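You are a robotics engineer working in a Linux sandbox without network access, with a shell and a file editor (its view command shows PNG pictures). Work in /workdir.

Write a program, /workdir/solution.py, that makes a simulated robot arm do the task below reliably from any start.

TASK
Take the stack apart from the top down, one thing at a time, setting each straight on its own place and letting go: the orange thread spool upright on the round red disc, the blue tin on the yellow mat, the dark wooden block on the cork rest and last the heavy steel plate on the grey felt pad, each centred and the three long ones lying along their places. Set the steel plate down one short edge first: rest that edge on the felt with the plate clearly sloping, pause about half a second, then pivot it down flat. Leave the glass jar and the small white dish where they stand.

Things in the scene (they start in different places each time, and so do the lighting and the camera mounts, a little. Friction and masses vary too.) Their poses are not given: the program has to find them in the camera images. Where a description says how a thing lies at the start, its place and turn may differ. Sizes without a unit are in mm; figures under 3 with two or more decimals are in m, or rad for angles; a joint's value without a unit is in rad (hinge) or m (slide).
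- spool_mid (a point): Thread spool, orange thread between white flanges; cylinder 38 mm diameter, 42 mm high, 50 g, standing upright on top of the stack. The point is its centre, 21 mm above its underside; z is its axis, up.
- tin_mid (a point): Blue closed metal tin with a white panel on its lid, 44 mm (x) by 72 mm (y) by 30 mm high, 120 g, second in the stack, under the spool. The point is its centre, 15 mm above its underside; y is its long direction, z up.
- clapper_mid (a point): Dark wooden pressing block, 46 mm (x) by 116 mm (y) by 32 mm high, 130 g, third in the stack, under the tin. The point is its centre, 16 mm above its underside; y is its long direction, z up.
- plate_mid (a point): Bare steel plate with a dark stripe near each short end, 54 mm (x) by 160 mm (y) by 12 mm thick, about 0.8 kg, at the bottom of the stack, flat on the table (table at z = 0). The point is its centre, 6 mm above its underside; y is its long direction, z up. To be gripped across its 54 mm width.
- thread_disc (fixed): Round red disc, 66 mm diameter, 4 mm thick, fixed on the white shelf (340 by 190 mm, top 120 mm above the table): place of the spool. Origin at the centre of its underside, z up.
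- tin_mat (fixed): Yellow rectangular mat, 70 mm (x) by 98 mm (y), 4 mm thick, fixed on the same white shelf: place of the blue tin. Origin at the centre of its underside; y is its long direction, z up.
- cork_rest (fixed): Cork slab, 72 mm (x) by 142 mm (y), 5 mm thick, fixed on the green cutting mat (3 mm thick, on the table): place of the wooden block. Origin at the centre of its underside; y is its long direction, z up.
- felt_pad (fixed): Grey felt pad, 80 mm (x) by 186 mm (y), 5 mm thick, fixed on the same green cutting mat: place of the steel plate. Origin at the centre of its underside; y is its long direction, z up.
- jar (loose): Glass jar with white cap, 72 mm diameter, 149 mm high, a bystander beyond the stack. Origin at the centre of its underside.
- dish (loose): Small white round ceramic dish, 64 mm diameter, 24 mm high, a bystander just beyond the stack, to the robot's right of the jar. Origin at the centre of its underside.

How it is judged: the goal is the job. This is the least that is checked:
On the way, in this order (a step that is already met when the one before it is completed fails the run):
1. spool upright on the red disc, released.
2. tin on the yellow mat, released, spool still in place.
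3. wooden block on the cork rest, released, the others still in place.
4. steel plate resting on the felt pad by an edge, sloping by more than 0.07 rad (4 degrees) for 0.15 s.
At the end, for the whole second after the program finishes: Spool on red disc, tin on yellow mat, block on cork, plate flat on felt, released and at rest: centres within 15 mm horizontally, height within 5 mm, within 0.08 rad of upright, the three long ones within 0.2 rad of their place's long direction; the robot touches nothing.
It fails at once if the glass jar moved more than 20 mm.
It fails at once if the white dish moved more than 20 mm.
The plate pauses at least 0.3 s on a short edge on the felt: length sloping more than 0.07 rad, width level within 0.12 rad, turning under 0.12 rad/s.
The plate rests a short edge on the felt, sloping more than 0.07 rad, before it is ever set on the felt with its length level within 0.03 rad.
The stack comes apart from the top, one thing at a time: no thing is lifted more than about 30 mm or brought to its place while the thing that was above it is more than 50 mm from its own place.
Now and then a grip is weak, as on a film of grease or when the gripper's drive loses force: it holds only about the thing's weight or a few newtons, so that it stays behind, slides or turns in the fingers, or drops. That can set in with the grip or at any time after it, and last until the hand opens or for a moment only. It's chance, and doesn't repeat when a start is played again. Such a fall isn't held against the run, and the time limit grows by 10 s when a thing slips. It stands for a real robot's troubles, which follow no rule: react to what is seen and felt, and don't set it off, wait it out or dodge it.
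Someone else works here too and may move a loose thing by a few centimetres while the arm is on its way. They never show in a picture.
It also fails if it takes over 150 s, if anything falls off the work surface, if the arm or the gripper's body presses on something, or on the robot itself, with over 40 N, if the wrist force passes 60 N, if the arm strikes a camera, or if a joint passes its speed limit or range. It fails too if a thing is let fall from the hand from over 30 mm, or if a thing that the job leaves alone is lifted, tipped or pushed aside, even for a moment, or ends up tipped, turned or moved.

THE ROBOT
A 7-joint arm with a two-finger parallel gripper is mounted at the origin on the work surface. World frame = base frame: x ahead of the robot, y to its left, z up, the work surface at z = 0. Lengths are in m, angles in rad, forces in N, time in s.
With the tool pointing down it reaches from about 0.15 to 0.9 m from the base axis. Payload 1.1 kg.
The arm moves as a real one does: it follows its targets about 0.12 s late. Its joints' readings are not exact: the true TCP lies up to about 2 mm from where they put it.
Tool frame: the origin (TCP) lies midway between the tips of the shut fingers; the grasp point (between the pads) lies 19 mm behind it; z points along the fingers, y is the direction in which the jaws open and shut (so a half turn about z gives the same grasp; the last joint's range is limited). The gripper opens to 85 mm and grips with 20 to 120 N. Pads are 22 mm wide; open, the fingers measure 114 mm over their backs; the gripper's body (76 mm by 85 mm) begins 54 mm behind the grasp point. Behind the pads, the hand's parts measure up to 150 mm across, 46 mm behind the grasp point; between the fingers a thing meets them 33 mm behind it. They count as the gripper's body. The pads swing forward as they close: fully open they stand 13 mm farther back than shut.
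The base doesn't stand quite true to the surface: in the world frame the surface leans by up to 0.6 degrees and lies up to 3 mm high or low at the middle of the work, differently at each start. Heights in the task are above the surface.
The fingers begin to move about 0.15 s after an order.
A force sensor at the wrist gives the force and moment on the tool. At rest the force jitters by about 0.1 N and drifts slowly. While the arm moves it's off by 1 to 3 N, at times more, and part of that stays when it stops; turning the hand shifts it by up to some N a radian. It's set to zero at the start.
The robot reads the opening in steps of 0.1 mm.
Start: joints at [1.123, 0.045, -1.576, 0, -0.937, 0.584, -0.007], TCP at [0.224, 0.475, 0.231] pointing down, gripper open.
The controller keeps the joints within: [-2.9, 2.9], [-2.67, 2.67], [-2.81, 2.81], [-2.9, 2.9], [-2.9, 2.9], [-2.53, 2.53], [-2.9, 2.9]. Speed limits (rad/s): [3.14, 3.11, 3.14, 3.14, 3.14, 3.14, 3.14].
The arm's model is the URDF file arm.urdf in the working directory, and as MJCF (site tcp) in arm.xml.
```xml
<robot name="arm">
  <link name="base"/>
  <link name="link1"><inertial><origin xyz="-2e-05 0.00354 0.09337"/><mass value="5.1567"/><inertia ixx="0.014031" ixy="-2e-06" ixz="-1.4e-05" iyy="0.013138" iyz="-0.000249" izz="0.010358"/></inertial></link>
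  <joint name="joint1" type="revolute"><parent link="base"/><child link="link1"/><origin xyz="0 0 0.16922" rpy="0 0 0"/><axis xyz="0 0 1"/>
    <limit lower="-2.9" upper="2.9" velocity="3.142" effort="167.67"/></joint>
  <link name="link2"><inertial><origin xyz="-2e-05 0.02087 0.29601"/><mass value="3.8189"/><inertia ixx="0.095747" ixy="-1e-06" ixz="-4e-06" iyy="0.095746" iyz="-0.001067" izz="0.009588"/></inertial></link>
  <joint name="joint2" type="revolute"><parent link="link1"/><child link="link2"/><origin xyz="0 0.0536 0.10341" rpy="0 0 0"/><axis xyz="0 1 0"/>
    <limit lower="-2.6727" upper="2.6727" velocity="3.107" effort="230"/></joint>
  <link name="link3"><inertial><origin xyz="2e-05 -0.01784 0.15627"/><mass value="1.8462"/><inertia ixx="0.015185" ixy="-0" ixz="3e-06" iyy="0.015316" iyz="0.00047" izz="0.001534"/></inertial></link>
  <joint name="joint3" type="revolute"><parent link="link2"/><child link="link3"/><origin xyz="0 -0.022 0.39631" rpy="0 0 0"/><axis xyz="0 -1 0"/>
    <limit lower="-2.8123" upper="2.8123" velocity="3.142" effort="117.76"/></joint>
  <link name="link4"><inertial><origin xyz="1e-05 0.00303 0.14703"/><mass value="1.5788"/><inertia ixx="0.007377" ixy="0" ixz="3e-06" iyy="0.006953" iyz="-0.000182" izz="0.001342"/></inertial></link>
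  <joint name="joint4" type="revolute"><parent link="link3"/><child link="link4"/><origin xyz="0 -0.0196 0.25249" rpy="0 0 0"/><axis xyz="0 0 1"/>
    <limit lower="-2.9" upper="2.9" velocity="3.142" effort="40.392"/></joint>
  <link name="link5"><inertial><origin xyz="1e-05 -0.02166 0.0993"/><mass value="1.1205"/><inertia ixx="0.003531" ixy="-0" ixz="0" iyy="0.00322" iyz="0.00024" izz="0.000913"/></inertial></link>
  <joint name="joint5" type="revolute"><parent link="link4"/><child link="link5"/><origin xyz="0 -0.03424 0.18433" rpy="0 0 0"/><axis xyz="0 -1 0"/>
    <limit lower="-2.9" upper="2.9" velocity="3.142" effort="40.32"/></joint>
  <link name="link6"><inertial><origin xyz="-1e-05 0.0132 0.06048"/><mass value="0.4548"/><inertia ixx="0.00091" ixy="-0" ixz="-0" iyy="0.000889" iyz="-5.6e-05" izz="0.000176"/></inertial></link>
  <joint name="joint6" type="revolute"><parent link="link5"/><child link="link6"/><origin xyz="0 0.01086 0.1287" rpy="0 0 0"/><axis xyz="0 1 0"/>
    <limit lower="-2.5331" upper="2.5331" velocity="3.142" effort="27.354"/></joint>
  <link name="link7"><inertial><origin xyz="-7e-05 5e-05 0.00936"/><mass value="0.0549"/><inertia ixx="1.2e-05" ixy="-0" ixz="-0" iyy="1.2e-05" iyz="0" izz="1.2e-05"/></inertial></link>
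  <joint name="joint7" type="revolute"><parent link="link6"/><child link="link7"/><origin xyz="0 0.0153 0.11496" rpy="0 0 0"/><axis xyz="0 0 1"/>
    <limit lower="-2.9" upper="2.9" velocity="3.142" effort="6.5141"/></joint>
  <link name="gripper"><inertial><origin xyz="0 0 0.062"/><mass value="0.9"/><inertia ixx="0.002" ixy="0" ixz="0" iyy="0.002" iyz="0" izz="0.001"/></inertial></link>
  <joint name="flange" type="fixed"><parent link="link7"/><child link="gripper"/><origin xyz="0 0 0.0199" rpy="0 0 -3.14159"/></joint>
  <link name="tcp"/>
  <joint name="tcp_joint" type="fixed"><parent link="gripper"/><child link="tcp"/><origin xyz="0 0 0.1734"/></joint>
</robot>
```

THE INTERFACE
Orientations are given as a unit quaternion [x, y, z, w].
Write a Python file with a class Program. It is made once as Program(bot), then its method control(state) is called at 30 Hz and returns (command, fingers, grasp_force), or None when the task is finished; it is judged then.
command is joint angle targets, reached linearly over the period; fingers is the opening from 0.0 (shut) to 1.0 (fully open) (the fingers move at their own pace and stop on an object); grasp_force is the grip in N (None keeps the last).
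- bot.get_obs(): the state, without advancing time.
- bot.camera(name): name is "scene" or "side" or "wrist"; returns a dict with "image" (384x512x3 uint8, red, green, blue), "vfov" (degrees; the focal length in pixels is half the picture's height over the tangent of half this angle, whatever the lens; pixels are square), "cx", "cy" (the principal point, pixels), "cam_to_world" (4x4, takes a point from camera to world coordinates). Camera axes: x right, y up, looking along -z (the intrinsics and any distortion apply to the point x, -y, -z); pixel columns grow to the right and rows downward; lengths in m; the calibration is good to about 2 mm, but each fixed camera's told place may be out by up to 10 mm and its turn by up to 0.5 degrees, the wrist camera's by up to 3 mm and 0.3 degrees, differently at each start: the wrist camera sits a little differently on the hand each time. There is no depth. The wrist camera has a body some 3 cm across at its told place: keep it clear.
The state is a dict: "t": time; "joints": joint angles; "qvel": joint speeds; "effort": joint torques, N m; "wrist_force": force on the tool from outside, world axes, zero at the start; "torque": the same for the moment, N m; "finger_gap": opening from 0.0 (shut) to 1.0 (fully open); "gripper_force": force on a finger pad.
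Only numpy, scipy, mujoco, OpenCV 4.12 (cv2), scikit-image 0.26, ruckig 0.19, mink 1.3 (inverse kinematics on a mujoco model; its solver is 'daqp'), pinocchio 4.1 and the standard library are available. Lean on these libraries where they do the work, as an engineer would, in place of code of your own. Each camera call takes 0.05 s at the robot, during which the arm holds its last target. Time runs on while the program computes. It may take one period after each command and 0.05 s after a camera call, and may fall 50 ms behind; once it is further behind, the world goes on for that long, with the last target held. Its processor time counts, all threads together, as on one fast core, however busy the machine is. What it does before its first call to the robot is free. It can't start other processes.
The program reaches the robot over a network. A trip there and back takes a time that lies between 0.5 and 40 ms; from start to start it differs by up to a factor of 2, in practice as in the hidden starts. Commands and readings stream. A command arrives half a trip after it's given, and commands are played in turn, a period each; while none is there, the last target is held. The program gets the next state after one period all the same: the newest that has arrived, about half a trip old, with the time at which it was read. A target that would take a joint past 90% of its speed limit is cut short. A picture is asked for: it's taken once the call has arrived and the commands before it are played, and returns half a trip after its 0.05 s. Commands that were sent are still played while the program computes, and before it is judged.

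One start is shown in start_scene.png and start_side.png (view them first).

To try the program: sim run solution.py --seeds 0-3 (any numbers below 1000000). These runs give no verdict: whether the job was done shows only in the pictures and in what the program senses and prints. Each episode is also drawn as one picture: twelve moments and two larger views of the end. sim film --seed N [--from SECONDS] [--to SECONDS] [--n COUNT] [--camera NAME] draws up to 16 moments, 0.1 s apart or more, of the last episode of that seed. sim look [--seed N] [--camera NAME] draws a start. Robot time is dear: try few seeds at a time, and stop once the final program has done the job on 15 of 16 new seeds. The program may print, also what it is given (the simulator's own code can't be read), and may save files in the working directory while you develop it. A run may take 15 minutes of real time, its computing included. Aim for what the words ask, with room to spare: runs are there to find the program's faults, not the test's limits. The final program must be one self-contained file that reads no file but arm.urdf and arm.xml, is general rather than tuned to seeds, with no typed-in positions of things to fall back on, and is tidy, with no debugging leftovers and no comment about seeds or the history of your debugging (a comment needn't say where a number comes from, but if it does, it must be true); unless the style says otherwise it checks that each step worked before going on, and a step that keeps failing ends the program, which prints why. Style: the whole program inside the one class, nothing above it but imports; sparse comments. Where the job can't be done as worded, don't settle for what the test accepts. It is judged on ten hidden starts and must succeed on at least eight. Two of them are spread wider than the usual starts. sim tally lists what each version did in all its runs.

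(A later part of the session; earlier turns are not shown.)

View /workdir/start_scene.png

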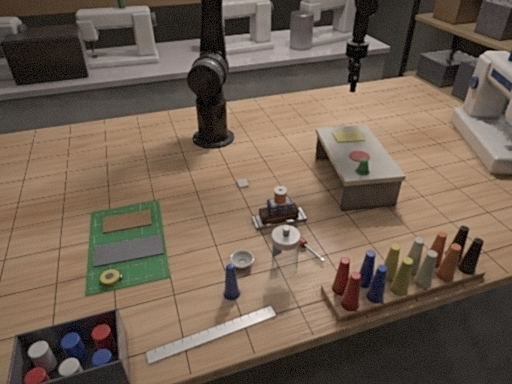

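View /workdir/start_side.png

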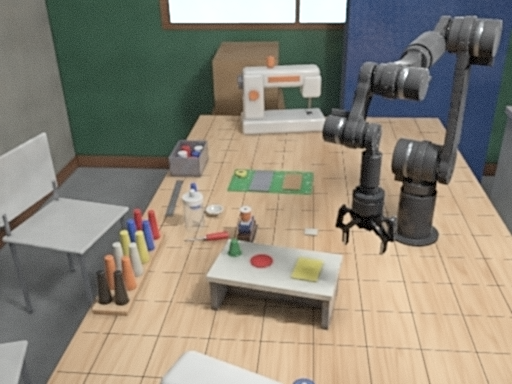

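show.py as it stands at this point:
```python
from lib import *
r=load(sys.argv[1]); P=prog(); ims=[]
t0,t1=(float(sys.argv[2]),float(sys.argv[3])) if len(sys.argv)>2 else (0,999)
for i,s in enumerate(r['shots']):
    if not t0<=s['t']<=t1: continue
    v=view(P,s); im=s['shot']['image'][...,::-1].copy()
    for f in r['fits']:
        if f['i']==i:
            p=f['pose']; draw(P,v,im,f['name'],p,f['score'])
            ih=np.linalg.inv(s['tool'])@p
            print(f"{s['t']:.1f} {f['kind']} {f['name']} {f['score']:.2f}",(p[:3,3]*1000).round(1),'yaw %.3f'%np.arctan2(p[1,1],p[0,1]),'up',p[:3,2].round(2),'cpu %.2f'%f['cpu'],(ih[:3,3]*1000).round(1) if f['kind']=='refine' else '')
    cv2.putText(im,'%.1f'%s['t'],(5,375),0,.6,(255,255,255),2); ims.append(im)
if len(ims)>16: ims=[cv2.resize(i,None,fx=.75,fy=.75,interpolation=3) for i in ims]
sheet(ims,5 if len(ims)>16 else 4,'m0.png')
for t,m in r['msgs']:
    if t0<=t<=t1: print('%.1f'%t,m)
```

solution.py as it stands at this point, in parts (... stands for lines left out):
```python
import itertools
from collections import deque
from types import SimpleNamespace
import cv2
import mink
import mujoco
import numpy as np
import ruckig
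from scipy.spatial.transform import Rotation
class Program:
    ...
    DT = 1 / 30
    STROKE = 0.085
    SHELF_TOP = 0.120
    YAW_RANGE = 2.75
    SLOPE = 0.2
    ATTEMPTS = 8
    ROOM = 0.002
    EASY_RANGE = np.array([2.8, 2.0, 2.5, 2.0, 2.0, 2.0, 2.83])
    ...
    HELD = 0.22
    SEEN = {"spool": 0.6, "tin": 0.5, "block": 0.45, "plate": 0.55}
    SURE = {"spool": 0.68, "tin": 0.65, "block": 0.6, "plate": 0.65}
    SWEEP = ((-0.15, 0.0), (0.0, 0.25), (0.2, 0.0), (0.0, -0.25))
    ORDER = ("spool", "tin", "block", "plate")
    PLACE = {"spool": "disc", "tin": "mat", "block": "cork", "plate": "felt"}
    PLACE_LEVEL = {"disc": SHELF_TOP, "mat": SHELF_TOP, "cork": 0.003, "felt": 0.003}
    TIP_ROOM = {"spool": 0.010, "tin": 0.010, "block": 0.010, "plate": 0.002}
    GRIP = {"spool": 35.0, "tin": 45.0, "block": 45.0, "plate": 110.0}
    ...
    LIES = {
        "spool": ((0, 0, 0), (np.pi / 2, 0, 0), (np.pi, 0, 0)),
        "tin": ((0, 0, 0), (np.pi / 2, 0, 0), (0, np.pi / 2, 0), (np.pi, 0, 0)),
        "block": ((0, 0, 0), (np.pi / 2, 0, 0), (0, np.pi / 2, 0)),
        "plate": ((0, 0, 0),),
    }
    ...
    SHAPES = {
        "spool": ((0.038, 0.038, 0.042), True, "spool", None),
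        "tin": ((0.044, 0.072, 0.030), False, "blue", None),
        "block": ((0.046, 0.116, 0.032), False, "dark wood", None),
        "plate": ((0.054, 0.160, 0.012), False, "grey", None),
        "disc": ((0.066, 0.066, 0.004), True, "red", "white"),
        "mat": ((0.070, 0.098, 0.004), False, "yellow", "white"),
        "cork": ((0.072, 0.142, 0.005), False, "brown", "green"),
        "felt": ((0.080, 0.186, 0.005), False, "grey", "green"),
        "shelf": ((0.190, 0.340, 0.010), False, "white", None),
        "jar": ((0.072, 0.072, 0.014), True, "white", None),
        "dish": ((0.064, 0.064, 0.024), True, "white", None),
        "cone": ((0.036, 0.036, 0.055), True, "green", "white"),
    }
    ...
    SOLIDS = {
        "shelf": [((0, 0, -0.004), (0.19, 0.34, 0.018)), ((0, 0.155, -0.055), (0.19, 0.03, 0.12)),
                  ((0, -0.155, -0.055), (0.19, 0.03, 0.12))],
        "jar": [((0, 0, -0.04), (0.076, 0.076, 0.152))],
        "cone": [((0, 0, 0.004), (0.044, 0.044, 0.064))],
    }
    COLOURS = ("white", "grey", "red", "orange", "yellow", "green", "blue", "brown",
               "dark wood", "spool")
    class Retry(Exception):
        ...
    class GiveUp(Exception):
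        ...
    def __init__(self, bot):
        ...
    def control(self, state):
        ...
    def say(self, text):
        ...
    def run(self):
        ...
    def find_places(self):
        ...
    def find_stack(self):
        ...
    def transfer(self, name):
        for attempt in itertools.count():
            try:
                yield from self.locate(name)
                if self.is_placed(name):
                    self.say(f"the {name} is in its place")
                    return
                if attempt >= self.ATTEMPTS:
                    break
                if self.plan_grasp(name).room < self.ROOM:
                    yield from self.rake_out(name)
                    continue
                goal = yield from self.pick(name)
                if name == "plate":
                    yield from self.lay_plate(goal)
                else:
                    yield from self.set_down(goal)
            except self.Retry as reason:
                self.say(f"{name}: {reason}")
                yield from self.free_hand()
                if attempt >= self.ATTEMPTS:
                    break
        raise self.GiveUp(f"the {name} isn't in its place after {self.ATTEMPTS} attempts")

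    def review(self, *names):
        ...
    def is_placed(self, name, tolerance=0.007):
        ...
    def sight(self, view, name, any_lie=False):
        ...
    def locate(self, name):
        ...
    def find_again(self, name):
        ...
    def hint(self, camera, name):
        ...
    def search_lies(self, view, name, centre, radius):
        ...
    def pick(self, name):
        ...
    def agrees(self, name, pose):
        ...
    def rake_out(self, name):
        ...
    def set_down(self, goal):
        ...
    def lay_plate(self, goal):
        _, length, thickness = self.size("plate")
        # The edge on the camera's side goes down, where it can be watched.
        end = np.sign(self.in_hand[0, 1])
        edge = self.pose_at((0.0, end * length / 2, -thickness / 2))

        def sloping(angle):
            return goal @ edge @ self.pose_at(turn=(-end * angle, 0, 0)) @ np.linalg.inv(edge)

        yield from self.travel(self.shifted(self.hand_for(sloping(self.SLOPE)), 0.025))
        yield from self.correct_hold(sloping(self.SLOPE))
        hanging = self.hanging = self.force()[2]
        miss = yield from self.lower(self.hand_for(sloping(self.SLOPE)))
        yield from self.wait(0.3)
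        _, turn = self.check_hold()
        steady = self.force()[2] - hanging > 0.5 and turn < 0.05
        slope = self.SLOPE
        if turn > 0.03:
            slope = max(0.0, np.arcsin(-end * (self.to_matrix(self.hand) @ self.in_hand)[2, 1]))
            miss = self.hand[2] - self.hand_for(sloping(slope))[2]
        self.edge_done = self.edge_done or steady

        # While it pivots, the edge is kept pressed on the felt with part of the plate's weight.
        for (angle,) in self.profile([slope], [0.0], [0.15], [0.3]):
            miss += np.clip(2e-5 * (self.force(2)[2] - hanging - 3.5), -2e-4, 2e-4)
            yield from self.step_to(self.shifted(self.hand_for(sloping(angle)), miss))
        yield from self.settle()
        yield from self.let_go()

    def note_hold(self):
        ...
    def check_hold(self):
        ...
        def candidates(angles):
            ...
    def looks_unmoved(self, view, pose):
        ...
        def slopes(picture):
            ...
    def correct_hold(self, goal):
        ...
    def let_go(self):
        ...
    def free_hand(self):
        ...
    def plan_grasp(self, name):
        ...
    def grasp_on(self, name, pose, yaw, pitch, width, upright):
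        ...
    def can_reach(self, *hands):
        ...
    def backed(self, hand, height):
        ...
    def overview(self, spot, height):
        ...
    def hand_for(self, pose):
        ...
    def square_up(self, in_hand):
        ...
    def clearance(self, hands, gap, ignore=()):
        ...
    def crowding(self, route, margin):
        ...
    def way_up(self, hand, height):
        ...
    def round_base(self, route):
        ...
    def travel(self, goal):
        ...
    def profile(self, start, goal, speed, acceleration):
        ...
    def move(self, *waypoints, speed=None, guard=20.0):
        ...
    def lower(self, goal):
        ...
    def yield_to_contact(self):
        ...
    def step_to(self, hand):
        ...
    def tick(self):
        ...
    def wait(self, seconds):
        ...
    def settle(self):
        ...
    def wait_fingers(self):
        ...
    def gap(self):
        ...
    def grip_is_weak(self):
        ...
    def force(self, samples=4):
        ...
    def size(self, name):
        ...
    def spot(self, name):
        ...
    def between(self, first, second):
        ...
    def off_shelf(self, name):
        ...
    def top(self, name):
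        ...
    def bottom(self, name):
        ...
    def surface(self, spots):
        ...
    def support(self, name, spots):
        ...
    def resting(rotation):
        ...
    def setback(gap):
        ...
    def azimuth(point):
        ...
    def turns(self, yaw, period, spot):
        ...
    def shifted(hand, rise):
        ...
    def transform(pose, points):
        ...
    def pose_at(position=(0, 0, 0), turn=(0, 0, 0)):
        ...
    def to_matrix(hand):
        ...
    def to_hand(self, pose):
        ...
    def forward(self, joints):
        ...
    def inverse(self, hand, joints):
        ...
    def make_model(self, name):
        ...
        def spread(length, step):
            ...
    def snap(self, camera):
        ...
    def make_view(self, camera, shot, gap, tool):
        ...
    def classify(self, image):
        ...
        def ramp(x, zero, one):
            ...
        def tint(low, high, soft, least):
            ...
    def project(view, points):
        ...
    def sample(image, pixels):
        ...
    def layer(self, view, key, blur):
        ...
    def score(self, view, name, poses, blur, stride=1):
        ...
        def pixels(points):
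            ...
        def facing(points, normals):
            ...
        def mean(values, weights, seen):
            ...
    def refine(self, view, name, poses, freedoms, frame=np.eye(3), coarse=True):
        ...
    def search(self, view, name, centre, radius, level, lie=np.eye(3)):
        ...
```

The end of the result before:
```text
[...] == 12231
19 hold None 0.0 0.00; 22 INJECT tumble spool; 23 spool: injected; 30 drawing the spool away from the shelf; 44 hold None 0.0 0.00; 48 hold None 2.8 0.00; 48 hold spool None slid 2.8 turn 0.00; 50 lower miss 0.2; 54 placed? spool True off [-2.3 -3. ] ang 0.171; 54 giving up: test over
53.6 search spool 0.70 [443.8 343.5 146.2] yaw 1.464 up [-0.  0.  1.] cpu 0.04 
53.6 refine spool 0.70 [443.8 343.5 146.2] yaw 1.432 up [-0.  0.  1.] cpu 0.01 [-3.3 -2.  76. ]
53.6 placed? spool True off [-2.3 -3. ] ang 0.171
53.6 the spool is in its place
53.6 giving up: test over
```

```bash
cd /workdir && cat tr.py; python tr.py 26172 77.5 82 2; python show.py 26172 71 80
```

View /workdir/m0.png

```text
from lib import *
r=load(sys.argv[1]); P=prog(); t0,t1=float(sys.argv[2]),float(sys.argv[3]); k=int(sys.argv[4]) if len(sys.argv)>4 else 3
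for st,h,q,o,held in [l for l in r['log'] if t0<=l[0]['t']<=t1][::k]:
    m=P.to_hand(P.forward(st['joints']))
    print('%.2f z %.1f meas %.1f dxy %.1f p %.3f'%(st['t'],h[2]*1e3,m[2]*1e3,np.linalg.norm(h[:2]-m[:2])*1e3,m[4]),'F',st['wrist_force'].round(1),'M',st['torque'].round(2),'gap %.1f/%.0f gf %.0f'%(st['finger_gap']*85,o*1e3,st['gripper_force']),held)
77.51 z 25.6 meas 26.8 dxy 0.1 p 0.200 F [ 0.7 -0.9 -6.7] M [-0.36  0.01  0.04] gap 50.6/0 gf 116 plate
77.58 z 25.1 meas 26.3 dxy 0.1 p 0.200 F [ 0.8 -1.1 -6.6] M [-0.36  0.03  0.04] gap 50.6/0 gf 116 plate
77.64 z 24.5 meas 25.7 dxy 0.1 p 0.200 F [ 0.6 -1.  -6.7] M [-0.36  0.01  0.04] gap 50.6/0 gf 116 plate
77.71 z 24.0 meas 25.2 dxy 0.1 p 0.200 F [ 0.6 -0.8 -6.4] M [-0.36  0.03  0.03] gap 50.6/0 gf 116 plate
77.78 z 23.5 meas 24.7 dxy 0.1 p 0.200 F [ 0.8 -0.8 -6.6] M [-0.36  0.01  0.03] gap 50.6/0 gf 116 plate
77.84 z 22.9 meas 24.1 dxy 0.1 p 0.200 F [ 0.6 -0.8 -6.8] M [-0.37  0.03  0.02] gap 50.6/0 gf 116 plate
77.91 z 22.4 meas 23.6 dxy 0.1 p 0.200 F [ 0.7 -0.5 -6.5] M [-0.37  0.02  0.02] gap 50.6/0 gf 116 plate
77.97 z 21.9 meas 23.1 dxy 0.1 p 0.200 F [ 0.8 -0.4 -6.8] M [-0.38  0.02  0.02] gap 50.6/0 gf 116 plate
78.04 z 21.3 meas 22.5 dxy 0.1 p 0.200 F [ 0.5 -0.7 -6.6] M [-0.37  0.02  0.02] gap 50.6/0 gf 116 plate
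78.11 z 20.8 meas 22.0 dxy 0.2 p 0.200 F [ 0.4 -0.7 -6.4] M [-0.35  0.01  0.02] gap 50.6/0 gf 116 plate
78.17 z 20.3 meas 21.5 dxy 0.2 p 0.200 F [ 0.5 -0.4 -6.5] M [-0.37  0.01  0.02] gap 50.6/0 gf 116 plate
78.24 z 19.7 meas 20.9 dxy 0.2 p 0.200 F [ 0.4 -0.6 -6.5] M [-0.38  0.01  0.03] gap 50.6/0 gf 116 plate
78.31 z 19.2 meas 20.4 dxy 0.2 p 0.200 F [ 0.4 -0.4 -6.4] M [-0.37  0.01  0.02] gap 50.6/0 gf 116 plate
78.38 z 18.7 meas 19.9 dxy 0.2 p 0.200 F [ 0.4 -0.6 -5.7] M [-0.36  0.03  0.03] gap 50.6/0 gf 116 plate
78.44 z 18.1 meas 19.5 dxy 0.2 p 0.200 F [ 0.3 -0.6 -4.8] M [-0.35  0.05  0.02] gap 50.6/0 gf 116 plate
78.51 z 17.6 meas 19.1 dxy 0.3 p 0.200 F [ 0.2 -0.4 -3.9] M [-0.38  0.06  0.02] gap 50.6/0 gf 116 plate
78.58 z 18.6 meas 18.8 dxy 0.3 p 0.200 F [-0.1 -0.3 -3.1] M [-0.38  0.08  0.01] gap 50.6/0 gf 116 plate
78.64 z 18.6 meas 18.6 dxy 0.3 p 0.200 F [-0.1 -0.4 -2.6] M [-0.39  0.08  0.02] gap 50.6/0 gf 116 plate
78.71 z 18.6 meas 18.6 dxy 0.3 p 0.200 F [ 0.  -0.2 -2.5] M [-0.38  0.09  0.02] gap 50.6/0 gf 116 plate
78.78 z 18.6 meas 18.6 dxy 0.3 p 0.200 F [ 0.  -0.4 -2.5] M [-0.4   0.08  0.02] gap 50.6/0 gf 116 plate
78.84 z 18.6 meas 18.6 dxy 0.3 p 0.200 F [ 0.  -0.2 -2.7] M [-0.39  0.08  0.02] gap 50.6/0 gf 116 plate
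78.91 z 18.6 meas 18.6 dxy 0.3 p 0.200 F [-0.  -0.3 -2.7] M [-0.39  0.1   0.02] gap 50.6/0 gf 116 plate
78.97 z 18.6 meas 18.6 dxy 0.3 p 0.200 F [ 0.1 -0.3 -2.6] M [-0.4   0.07  0.02] gap 50.6/0 gf 116 plate
79.04 z 18.6 meas 18.6 dxy 0.3 p 0.200 F [ 0.  -0.4 -2.6] M [-0.39  0.1   0.02] gap 50.6/0 gf 116 plate
79.17 z 18.6 meas 18.6 dxy 0.3 p 0.200 F [ 0.1 -0.2 -2.5] M [-0.39  0.07  0.  ] gap 50.6/0 gf 116 plate
79.23 z 18.6 meas 18.6 dxy 0.3 p 0.200 F [ 0.1 -0.3 -2.5] M [-0.41  0.09  0.02] gap 50.6/0 gf 116 plate
79.30 z 18.5 meas 18.5 dxy 0.3 p 0.200 F [ 0.7 -0.8 -2.5] M [-0.48 -0.04  0.05] gap 50.6/0 gf 116 plate
79.37 z 18.3 meas 18.3 dxy 0.3 p 0.200 F [ 0.5 -0.8 -1.9] M [-0.52 -0.04  0.06] gap 50.6/0 gf 116 plate
79.43 z 18.0 meas 17.7 dxy 0.2 p 0.199 F [-0.3 -2.  -1. ] M [-0.8   0.17  0.01] gap 50.6/0 gf 116 plate
79.50 z 17.7 meas 16.8 dxy 0.4 p 0.198 F [-0.3 -1.7  1.1] M [-0.9   0.17  0.01] gap 50.6/0 gf 117 plate
79.57 z 17.3 meas 16.2 dxy 0.4 p 0.194 F [ 0.4 -1.5  1.7] M [-0.82  0.06  0.02] gap 50.6/0 gf 117 plate
79.63 z 16.9 meas 16.1 dxy 0.3 p 0.187 F [ 0.7 -1.7  1. ] M [-0.82  0.03  0.02] gap 50.6/0 gf 117 plate
79.70 z 16.3 meas 16.1 dxy 0.3 p 0.180 F [ 1.2 -1.9 -1. ] M [-0.8  -0.02  0.02] gap 50.6/0 gf 116 plate
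79.77 z 15.6 meas 15.9 dxy 0.1 p 0.171 F [ 1.2 -1.5 -1.6] M [-0.72 -0.05  0.05] gap 50.6/0 gf 116 plate
79.83 z 14.8 meas 15.4 dxy 0.3 p 0.162 F [ 1.  -1.4 -2.2] M [-0.64 -0.07  0.05] gap 50.6/0 gf 116 plate
79.90 z 14.1 meas 14.9 dxy 0.5 p 0.153 F [ 1.3 -0.9 -2.7] M [-0.6  -0.02  0.03] gap 50.6/0 gf 116 plate
79.97 z 13.3 meas 14.3 dxy 0.6 p 0.143 F [ 1.1 -1.  -3. ] M [-0.55 -0.04  0.04] gap 50.6/0 gf 116 plate
80.03 z 12.5 meas 13.7 dxy 0.6 p 0.133 F [ 1.2 -1.2 -3.2] M [-0.5  -0.03  0.04] gap 50.6/0 gf 116 plate
80.10 z 11.7 meas 13.0 dxy 0.6 p 0.123 F [ 1.2 -1.2 -3.4] M [-0.45 -0.05  0.05] gap 50.6/0 gf 116 plate
80.17 z 10.9 meas 12.3 dxy 0.5 p 0.113 F [ 0.8 -1.  -3.8] M [-0.4  -0.07  0.06] gap 50.6/0 gf 116 plate
80.23 z 10.1 meas 11.6 dxy 0.5 p 0.103 F [ 0.6 -0.9 -3.8] M [-0.35 -0.06  0.05] gap 50.6/0 gf 116 plate
80.30 z 9.3 meas 10.8 dxy 0.5 p 0.093 F [ 1.1 -0.6 -3.3] M [-0.28 -0.06  0.05] gap 50.6/0 gf 116 plate
80.37 z 8.5 meas 10.1 dxy 0.5 p 0.083 F [ 0.9 -0.1 -3.1] M [-0.23 -0.05  0.06] gap 50.6/0 gf 116 plate
80.43 z 7.7 meas 9.3 dxy 0.5 p 0.073 F [ 0.9 -0.4 -3.4] M [-0.24 -0.02  0.05] gap 50.6/0 gf 116 plate
80.50 z 6.9 meas 8.5 dxy 0.4 p 0.063 F [ 0.5 -0.1 -2.9] M [-0.2  -0.01  0.03] gap 50.6/0 gf 116 plate
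80.57 z 6.2 meas 7.8 dxy 0.4 p 0.053 F [ 0.9 -0.  -3.3] M [-0.18  0.01  0.04] gap 50.6/0 gf 116 plate
80.63 z 5.5 meas 7.0 dxy 0.3 p 0.043 F [ 1.1  0.3 -3.1] M [-0.18  0.03  0.03] gap 50.6/0 gf 116 plate
80.70 z 5.0 meas 6.3 dxy 0.3 p 0.034 F [ 0.7  0.1 -2.7] M [-0.16  0.04  0.05] gap 50.6/0 gf 116 plate
80.77 z 4.5 meas 5.6 dxy 0.3 p 0.026 F [ 0.5  0.2 -3. ] M [-0.15  0.06  0.02] gap 50.6/0 gf 116 plate
80.83 z 4.2 meas 5.1 dxy 0.3 p 0.018 F [ 0.4  0.3 -2.4] M [-0.15  0.11  0.01] gap 50.6/0 gf 116 plate
80.90 z 4.1 meas 5.0 dxy 0.3 p 0.012 F [-0.5  0.7  1.1] M [ 0.03  0.38 -0.  ] gap 50.6/0 gf 117 plate
80.97 z 4.2 meas 5.0 dxy 0.1 p 0.007 F [-1.   0.6  3.7] M [ 0.15  0.53 -0.  ] gap 50.6/0 gf 117 plate
81.03 z 4.4 meas 5.0 dxy 0.1 p 0.004 F [-1.1  0.6  4.2] M [0.21 0.59 0.01] gap 50.6/0 gf 117 plate
81.10 z 4.7 meas 5.0 dxy 0.2 p 0.001 F [-1.2  0.4  4.5] M [0.24 0.61 0.02] gap 50.6/0 gf 117 plate
81.17 z 4.7 meas 5.0 dxy 0.2 p 0.000 F [-1.1  0.2  4. ] M [0.25 0.58 0.03] gap 50.6/0 gf 117 plate
81.23 z 4.7 meas 5.0 dxy 0.2 p -0.000 F [-1.   0.3  3.9] M [0.25 0.58 0.06] gap 50.6/0 gf 117 plate
81.30 z 4.7 meas 5.0 dxy 0.2 p -0.000 F [-1.   0.3  4.4] M [0.28 0.58 0.04] gap 50.6/0 gf 117 plate
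81.37 z 4.7 meas 5.0 dxy 0.2 p -0.000 F [-1.1  0.4  4.9] M [0.28 0.6  0.03] gap 50.6/73 gf 117 None
81.43 z 4.7 meas 5.0 dxy 0.2 p -0.000 F [-1.2  0.5  5.2] M [0.28 0.61 0.01] gap 50.6/73 gf 117 None
81.50 z 4.7 meas 4.8 dxy 0.3 p -0.000 F [ 1.1 -1.  -5.1] M [ 0.01 -0.02  0.02] gap 52.1/73 gf 63 None
81.57 z 4.7 meas 4.6 dxy 0.4 p -0.001 F [-0.  -0.7 -0.2] M [0.04 0.05 0.04] gap 61.1/73 gf 0 None
81.63 z 4.7 meas 4.7 dxy 0.5 p -0.001 F [ 0.2 -1.   0.2] M [0.05 0.03 0.03] gap 70.6/73 gf 0 None
81.70 z 4.7 meas 4.7 dxy 0.5 p -0.001 F [ 0.4 -0.9  0.3] M [0.04 0.03 0.  ] gap 72.5/73 gf 0 None
81.77 z 4.7 meas 4.7 dxy 0.5 p -0.001 F [ 0.4 -1.   0.5] M [0.02 0.02 0.03] gap 72.6/73 gf 0 None
81.83 z 5.1 meas 4.7 dxy 0.5 p -0.001 F [ 0.5 -0.9  0.4] M [0.02 0.03 0.04] gap 72.6/73 gf 0 None
81.90 z 7.7 meas 4.7 dxy 0.5 p -0.001 F [ 0.2 -0.9  0.4] M [0.03 0.03 0.02] gap 72.6/73 gf 0 None
81.97 z 14.6 meas 4.7 dxy 0.5 p -0.001 F [ 0.1 -0.8  0.2] M [0.03 0.04 0.03] gap 72.6/73 gf 0 None
72.5 refine plate 0.68 [542.1 -23.5   4.1] yaw -1.457 up [0. 0. 1.] cpu 0.01 [ 0.7 -1.2 -5.2]
72.5 refine plate 0.67 [541.7 -23.3   6.7] yaw -1.457 up [0. 0. 1.] cpu 0.01 [ 0.5 -0.8 -7.9]
73.2 refine plate 0.67 [542.1 -23.5  23.3] yaw -1.457 up [0. 0. 1.] cpu 0.01 [ 0.7 -1.2 -6.5]
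73.2 refine plate 0.68 [542.1 -23.5  21.8] yaw -1.457 up [-0.    0.02  1.  ] cpu 0.01 [ 0.7 -1.2 -4.9]
76.0 refine plate 0.67 [ 522.7 -346.    52.8] yaw -1.538 up [ 0.01 -0.2   0.98] cpu 0.01 [ 0.7 -1.2 -5.5]
76.0 refine plate 0.67 [ 522.7 -345.    52.1] yaw -1.538 up [ 0.01 -0.18  0.98] cpu 0.01 [-0.1 -1.2 -4.6]
79.1 refine plate 0.67 [ 522.7 -346.2   23.8] yaw -1.538 up [ 0.01 -0.2   0.98] cpu 0.01 [ 0.7 -1.2 -5.5]
79.1 refine plate 0.69 [ 522.7 -346.4   23. ] yaw -1.538 up [ 0.01 -0.18  0.98] cpu 0.01 [ 1.1 -1.2 -4.7]
71.3 lower miss -0.9
73.2 hold plate 1.2 0.00
76.0 hold plate 0.9 0.00
78.8 lower miss -4.8
79.1 hold plate 0.0 0.00
```

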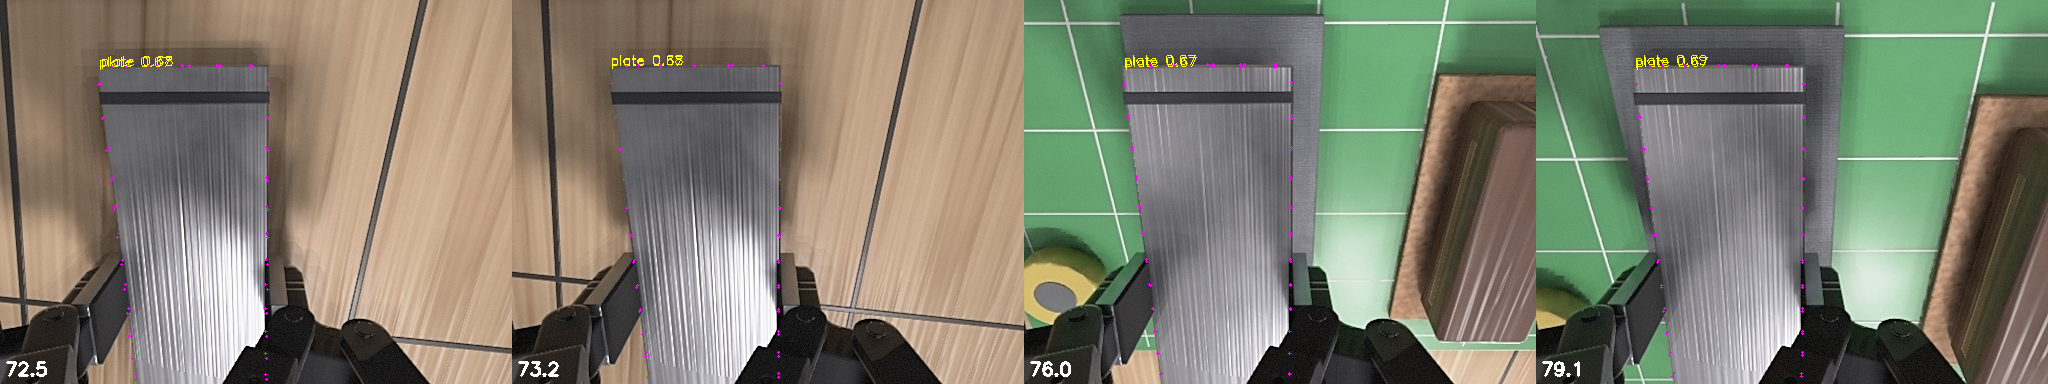

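```bash
cd /workdir && python - <<'E'
s=open('solution.py').read()
def rep(a,b):
    global s
    assert s.count(a)==1,(s.count(a),a)
    s=s.replace(a,b)
rep("""                    self.say(f"the {name} is in its place")
""","""                    offset = np.linalg.norm(self.spot(name) - self.spot(self.PLACE[name]))
                    self.say(f"the {name} is in its place, {offset * 1000:.0f} mm off centre")
""")
rep("""        steady = self.force()[2] - hanging > 0.5 and turn < 0.05
""","""        load = self.force()[2] - hanging
""")
rep("""        self.edge_done = self.edge_done or steady
""","""        self.edge_done = self.edge_done or (load > 0.5 and turn < 0.05)
        self.say(f"the plate's edge bears {load:.1f} N at a slope of {slope:.2f} rad")
""")
open('solution.py','w').write(s)
E
sim run solution.py --seeds 300-303
```

```text
seed 300: ran (75.9 s, 0.72 s of it while the program computed)
  peaks (forces smoothed over 0.04 s; joint_speed as a share of its limit): {'wrist_N': 17.62, 'joint_speed': 0.64}
  printed:
    [ 24.7 s] the spool is in its place, 1 mm off centre
    [ 37.5 s] the tin is in its place, 1 mm off centre
    [ 52.1 s] the block is in its place, 1 mm off centre
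    [ 65.5 s] the plate's edge bears 4.5 N at a slope of 0.20 rad
    [ 69.1 s] the plate is in its place, 2 mm off centre
    [ 74.5 s] done
seed 301: ran (87.22 s, 0.86 s of it while the program computed)
  peaks (forces smoothed over 0.04 s; joint_speed as a share of its limit): {'wrist_N': 15.04, 'joint_speed': 0.43}
  printed:
    [ 24.2 s] the spool is in its place, 1 mm off centre
    [ 35.9 s] the tin is in its place, 1 mm off centre
    [ 50.5 s] the block is in its place, 3 mm off centre
    [ 59.2 s] plate: it slipped out of the fingers
    [ 76.9 s] the plate's edge bears 3.8 N at a slope of 0.20 rad
    [ 80.5 s] the plate is in its place, 1 mm off centre
    [ 85.9 s] done
seed 302: ran (98.17 s, 0.62 s of it while the program computed)
  peaks (forces smoothed over 0.04 s; joint_speed as a share of its limit): {'wrist_N': 14.88, 'joint_speed': 0.59}
  printed:
    [ 26.1 s] the spool is in its place, 1 mm off centre
    [ 38.5 s] the tin is in its place, 4 mm off centre
    [ 51.6 s] the block is in its place, 0 mm off centre
    [ 66.8 s] the plate's edge bears 4.5 N at a slope of 0.14 rad
    [ 75.1 s] plate: it doesn't sit right in the fingers
    [ 87.8 s] the plate's edge bears 4.6 N at a slope of 0.20 rad
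    [ 91.5 s] the plate is in its place, 2 mm off centre
    [ 96.8 s] done
seed 303: ran (77.51 s, 0.61 s of it while the program computed)
  peaks (forces smoothed over 0.04 s; joint_speed as a share of its limit): {'wrist_N': 15.56, 'joint_speed': 0.63}
  printed:
    [ 25.8 s] the spool is in its place, 1 mm off centre
    [ 38.0 s] the tin is in its place, 2 mm off centre
    [ 53.3 s] the block is in its place, 0 mm off centre
    [ 67.1 s] the plate's edge bears 4.3 N at a slope of 0.20 rad
    [ 70.7 s] the plate is in its place, 1 mm off centre
    [ 76.2 s] done
seed 300 drawn, picture: /workdir/pics/film_41_300.png
seed 301 drawn, picture: /workdir/pics/film_41_301.png
seed 302 drawn, picture: /workdir/pics/film_41_302.png
seed 303 drawn, picture: /workdir/pics/film_41_303.png
4 run
```

```bash
cd /workdir && sim film --seed 302 --from 65 --to 69.5 --n 16 --camera wrist; python - <<'E'
import cv2,numpy as np
ims=[cv2.imread(f'/workdir/pics/film_41_{s}.png')[675:] for s in (300,301,302,303)]
cv2.imwrite('/workdir/m1.png',np.vstack([np.hstack(ims[:2]),np.hstack(ims[2:])]))
E
```

View /workdir/m1.png

```text
picture: /workdir/pics/part_2_302.png
```

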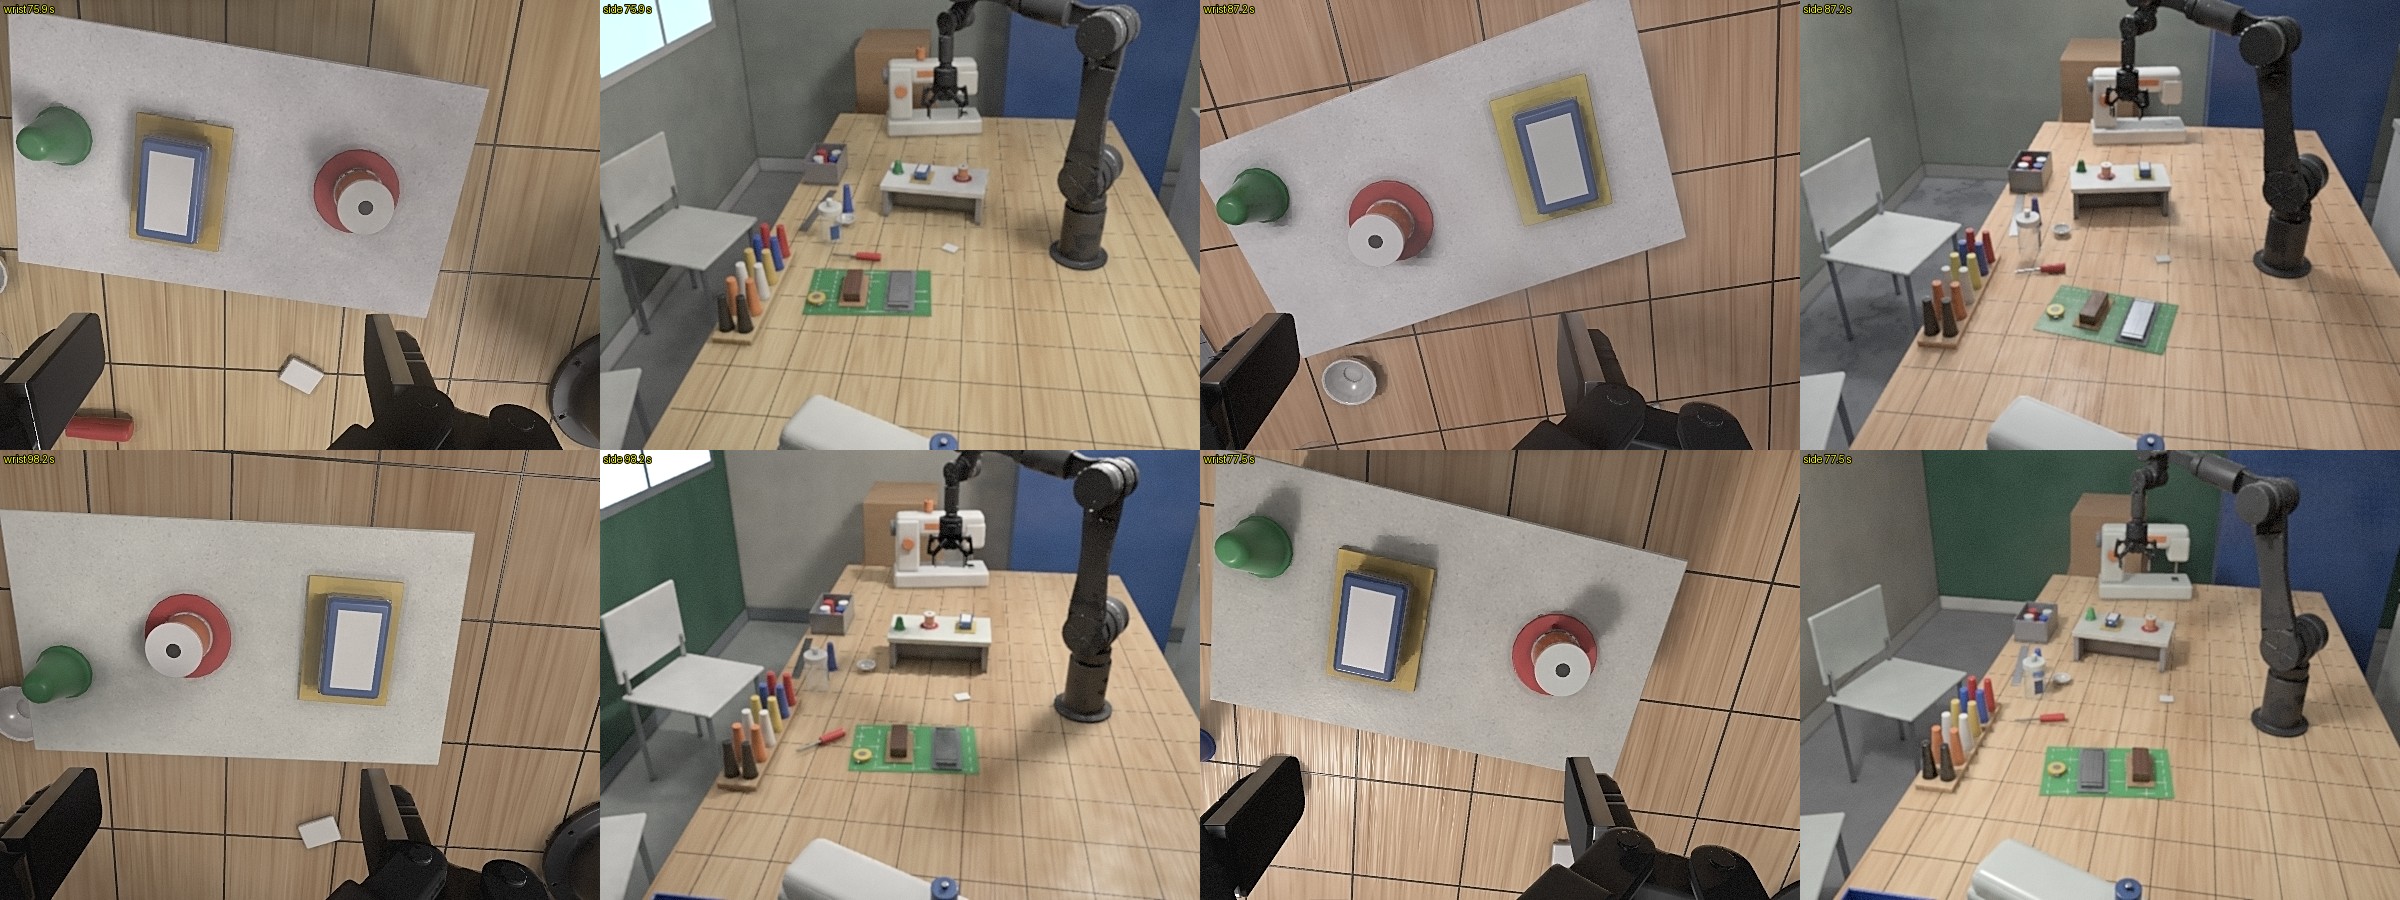

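View /workdir/pics/part_2_302.png

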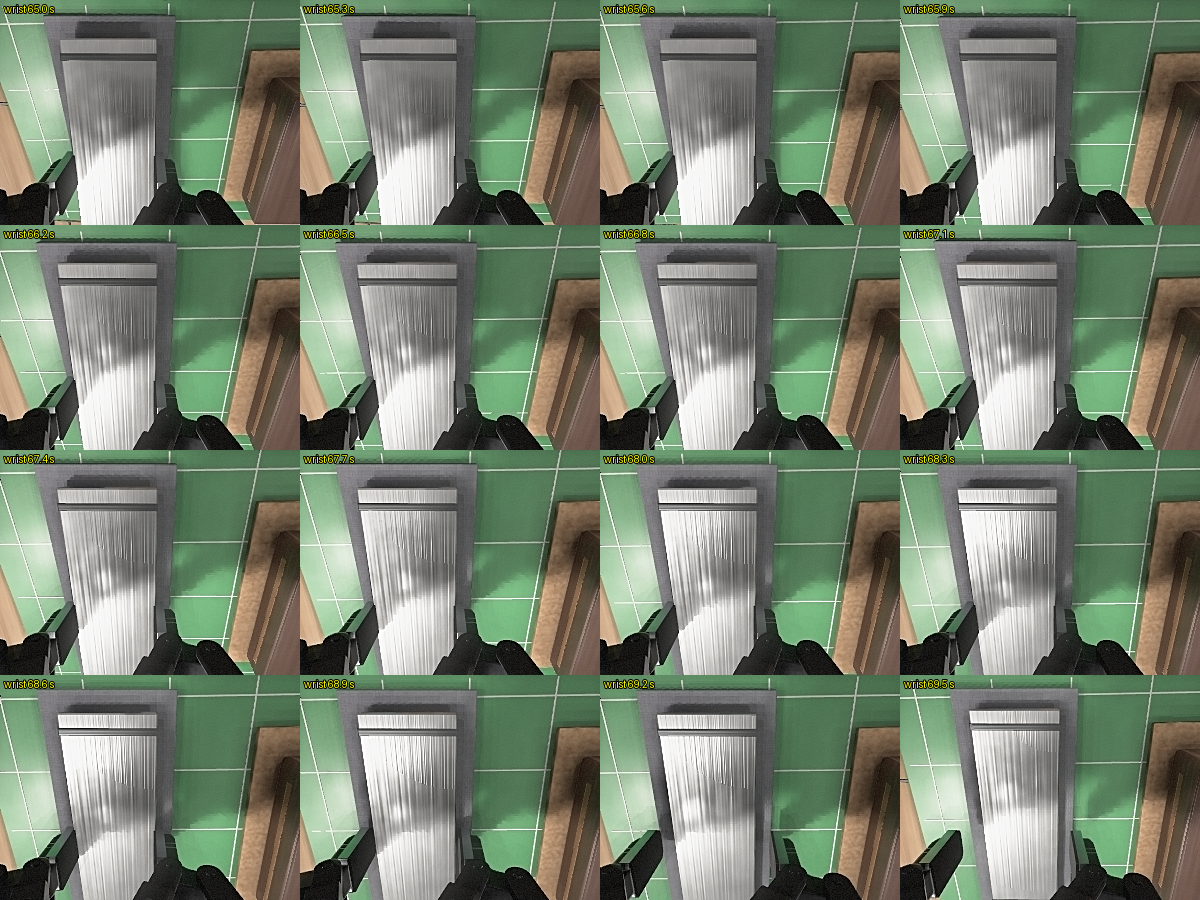

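```bash
cd /workdir && python - <<'E'
s=open('solution.py').read()
a=s.index("        miss = yield from self.lower(self.hand_for(sloping(self.SLOPE)))\n")
b=s.index("        # While it pivots")
s=s[:a]+'''        yield from self.lower(self.hand_for(sloping(self.SLOPE)))
        # If the plate turns in the fingers as it lands, the pause starts anew.
        for _ in range(3):
            yield from self.wait(0.3)
            _, turn = self.check_hold()
            if turn < 0.03:
                break
        load = self.force()[2] - hanging
        slope = max(0.0, np.arcsin(-end * (self.to_matrix(self.hand) @ self.in_hand)[2, 1]))
        miss = self.hand[2] - self.hand_for(sloping(slope))[2]
        self.edge_done = self.edge_done or (load > 0.5 and slope > 0.11 and turn < 0.03)
        self.say(f"the plate's edge bears {load:.1f} N at a slope of {slope:.2f} rad")

'''+s[b:]
open('solution.py','w').write(s)
E
sim run solution.py --seeds 310-313
```

```text
seed 310: ran (77.07 s, 0.72 s of it while the program computed)
  peaks (forces smoothed over 0.04 s; joint_speed as a share of its limit): {'wrist_N': 17.75, 'joint_speed': 0.58}
  printed:
    [ 25.9 s] the spool is in its place, 1 mm off centre
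    [ 38.3 s] the tin is in its place, 3 mm off centre
    [ 53.1 s] the block is in its place, 0 mm off centre
    [ 66.7 s] the plate's edge bears 3.8 N at a slope of 0.20 rad
    [ 70.3 s] the plate is in its place, 0 mm off centre
    [ 75.7 s] done
seed 311: ran (77.18 s, 0.84 s of it while the program computed)
  peaks (forces smoothed over 0.04 s; joint_speed as a share of its limit): {'wrist_N': 12.91, 'joint_speed': 0.58}
  printed:
    [ 26.1 s] the spool is in its place, 1 mm off centre
    [ 38.0 s] the tin is in its place, 2 mm off centre
    [ 51.4 s] the block is in its place, 1 mm off centre
    [ 64.7 s] the plate's edge bears 3.9 N at a slope of 0.20 rad
    [ 68.2 s] the plate is in its place, 0 mm off centre
    [ 75.8 s] done
seed 312: ran (76.24 s, 0.72 s of it while the program computed)
  peaks (forces smoothed over 0.04 s; joint_speed as a share of its limit): {'wrist_N': 19.28, 'joint_speed': 0.43}
  printed:
    [ 25.5 s] the spool is in its place, 2 mm off centre
    [ 38.2 s] the tin is in its place, 1 mm off centre
    [ 53.2 s] the block is in its place, 3 mm off centre
    [ 66.0 s] the plate's edge bears 3.8 N at a slope of 0.20 rad
    [ 69.6 s] the plate is in its place, 2 mm off centre
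    [ 74.9 s] done
seed 313: ran (76.45 s, 0.73 s of it while the program computed)
  peaks (forces smoothed over 0.04 s; joint_speed as a share of its limit): {'wrist_N': 10.63, 'joint_speed': 0.64}
  printed:
    [ 25.5 s] the spool is in its place, 2 mm off centre
    [ 37.6 s] the tin is in its place, 3 mm off centre
    [ 52.0 s] the block is in its place, 0 mm off centre
    [ 66.1 s] the plate's edge bears 4.1 N at a slope of 0.20 rad
    [ 69.7 s] the plate is in its place, 1 mm off centre
    [ 75.1 s] done
seed 310 drawn, picture: /workdir/pics/film_45_310.png
seed 311 drawn, picture: /workdir/pics/film_45_311.png
seed 312 drawn, picture: /workdir/pics/film_45_312.png
seed 313 drawn, picture: /workdir/pics/film_45_313.png
4 run
```

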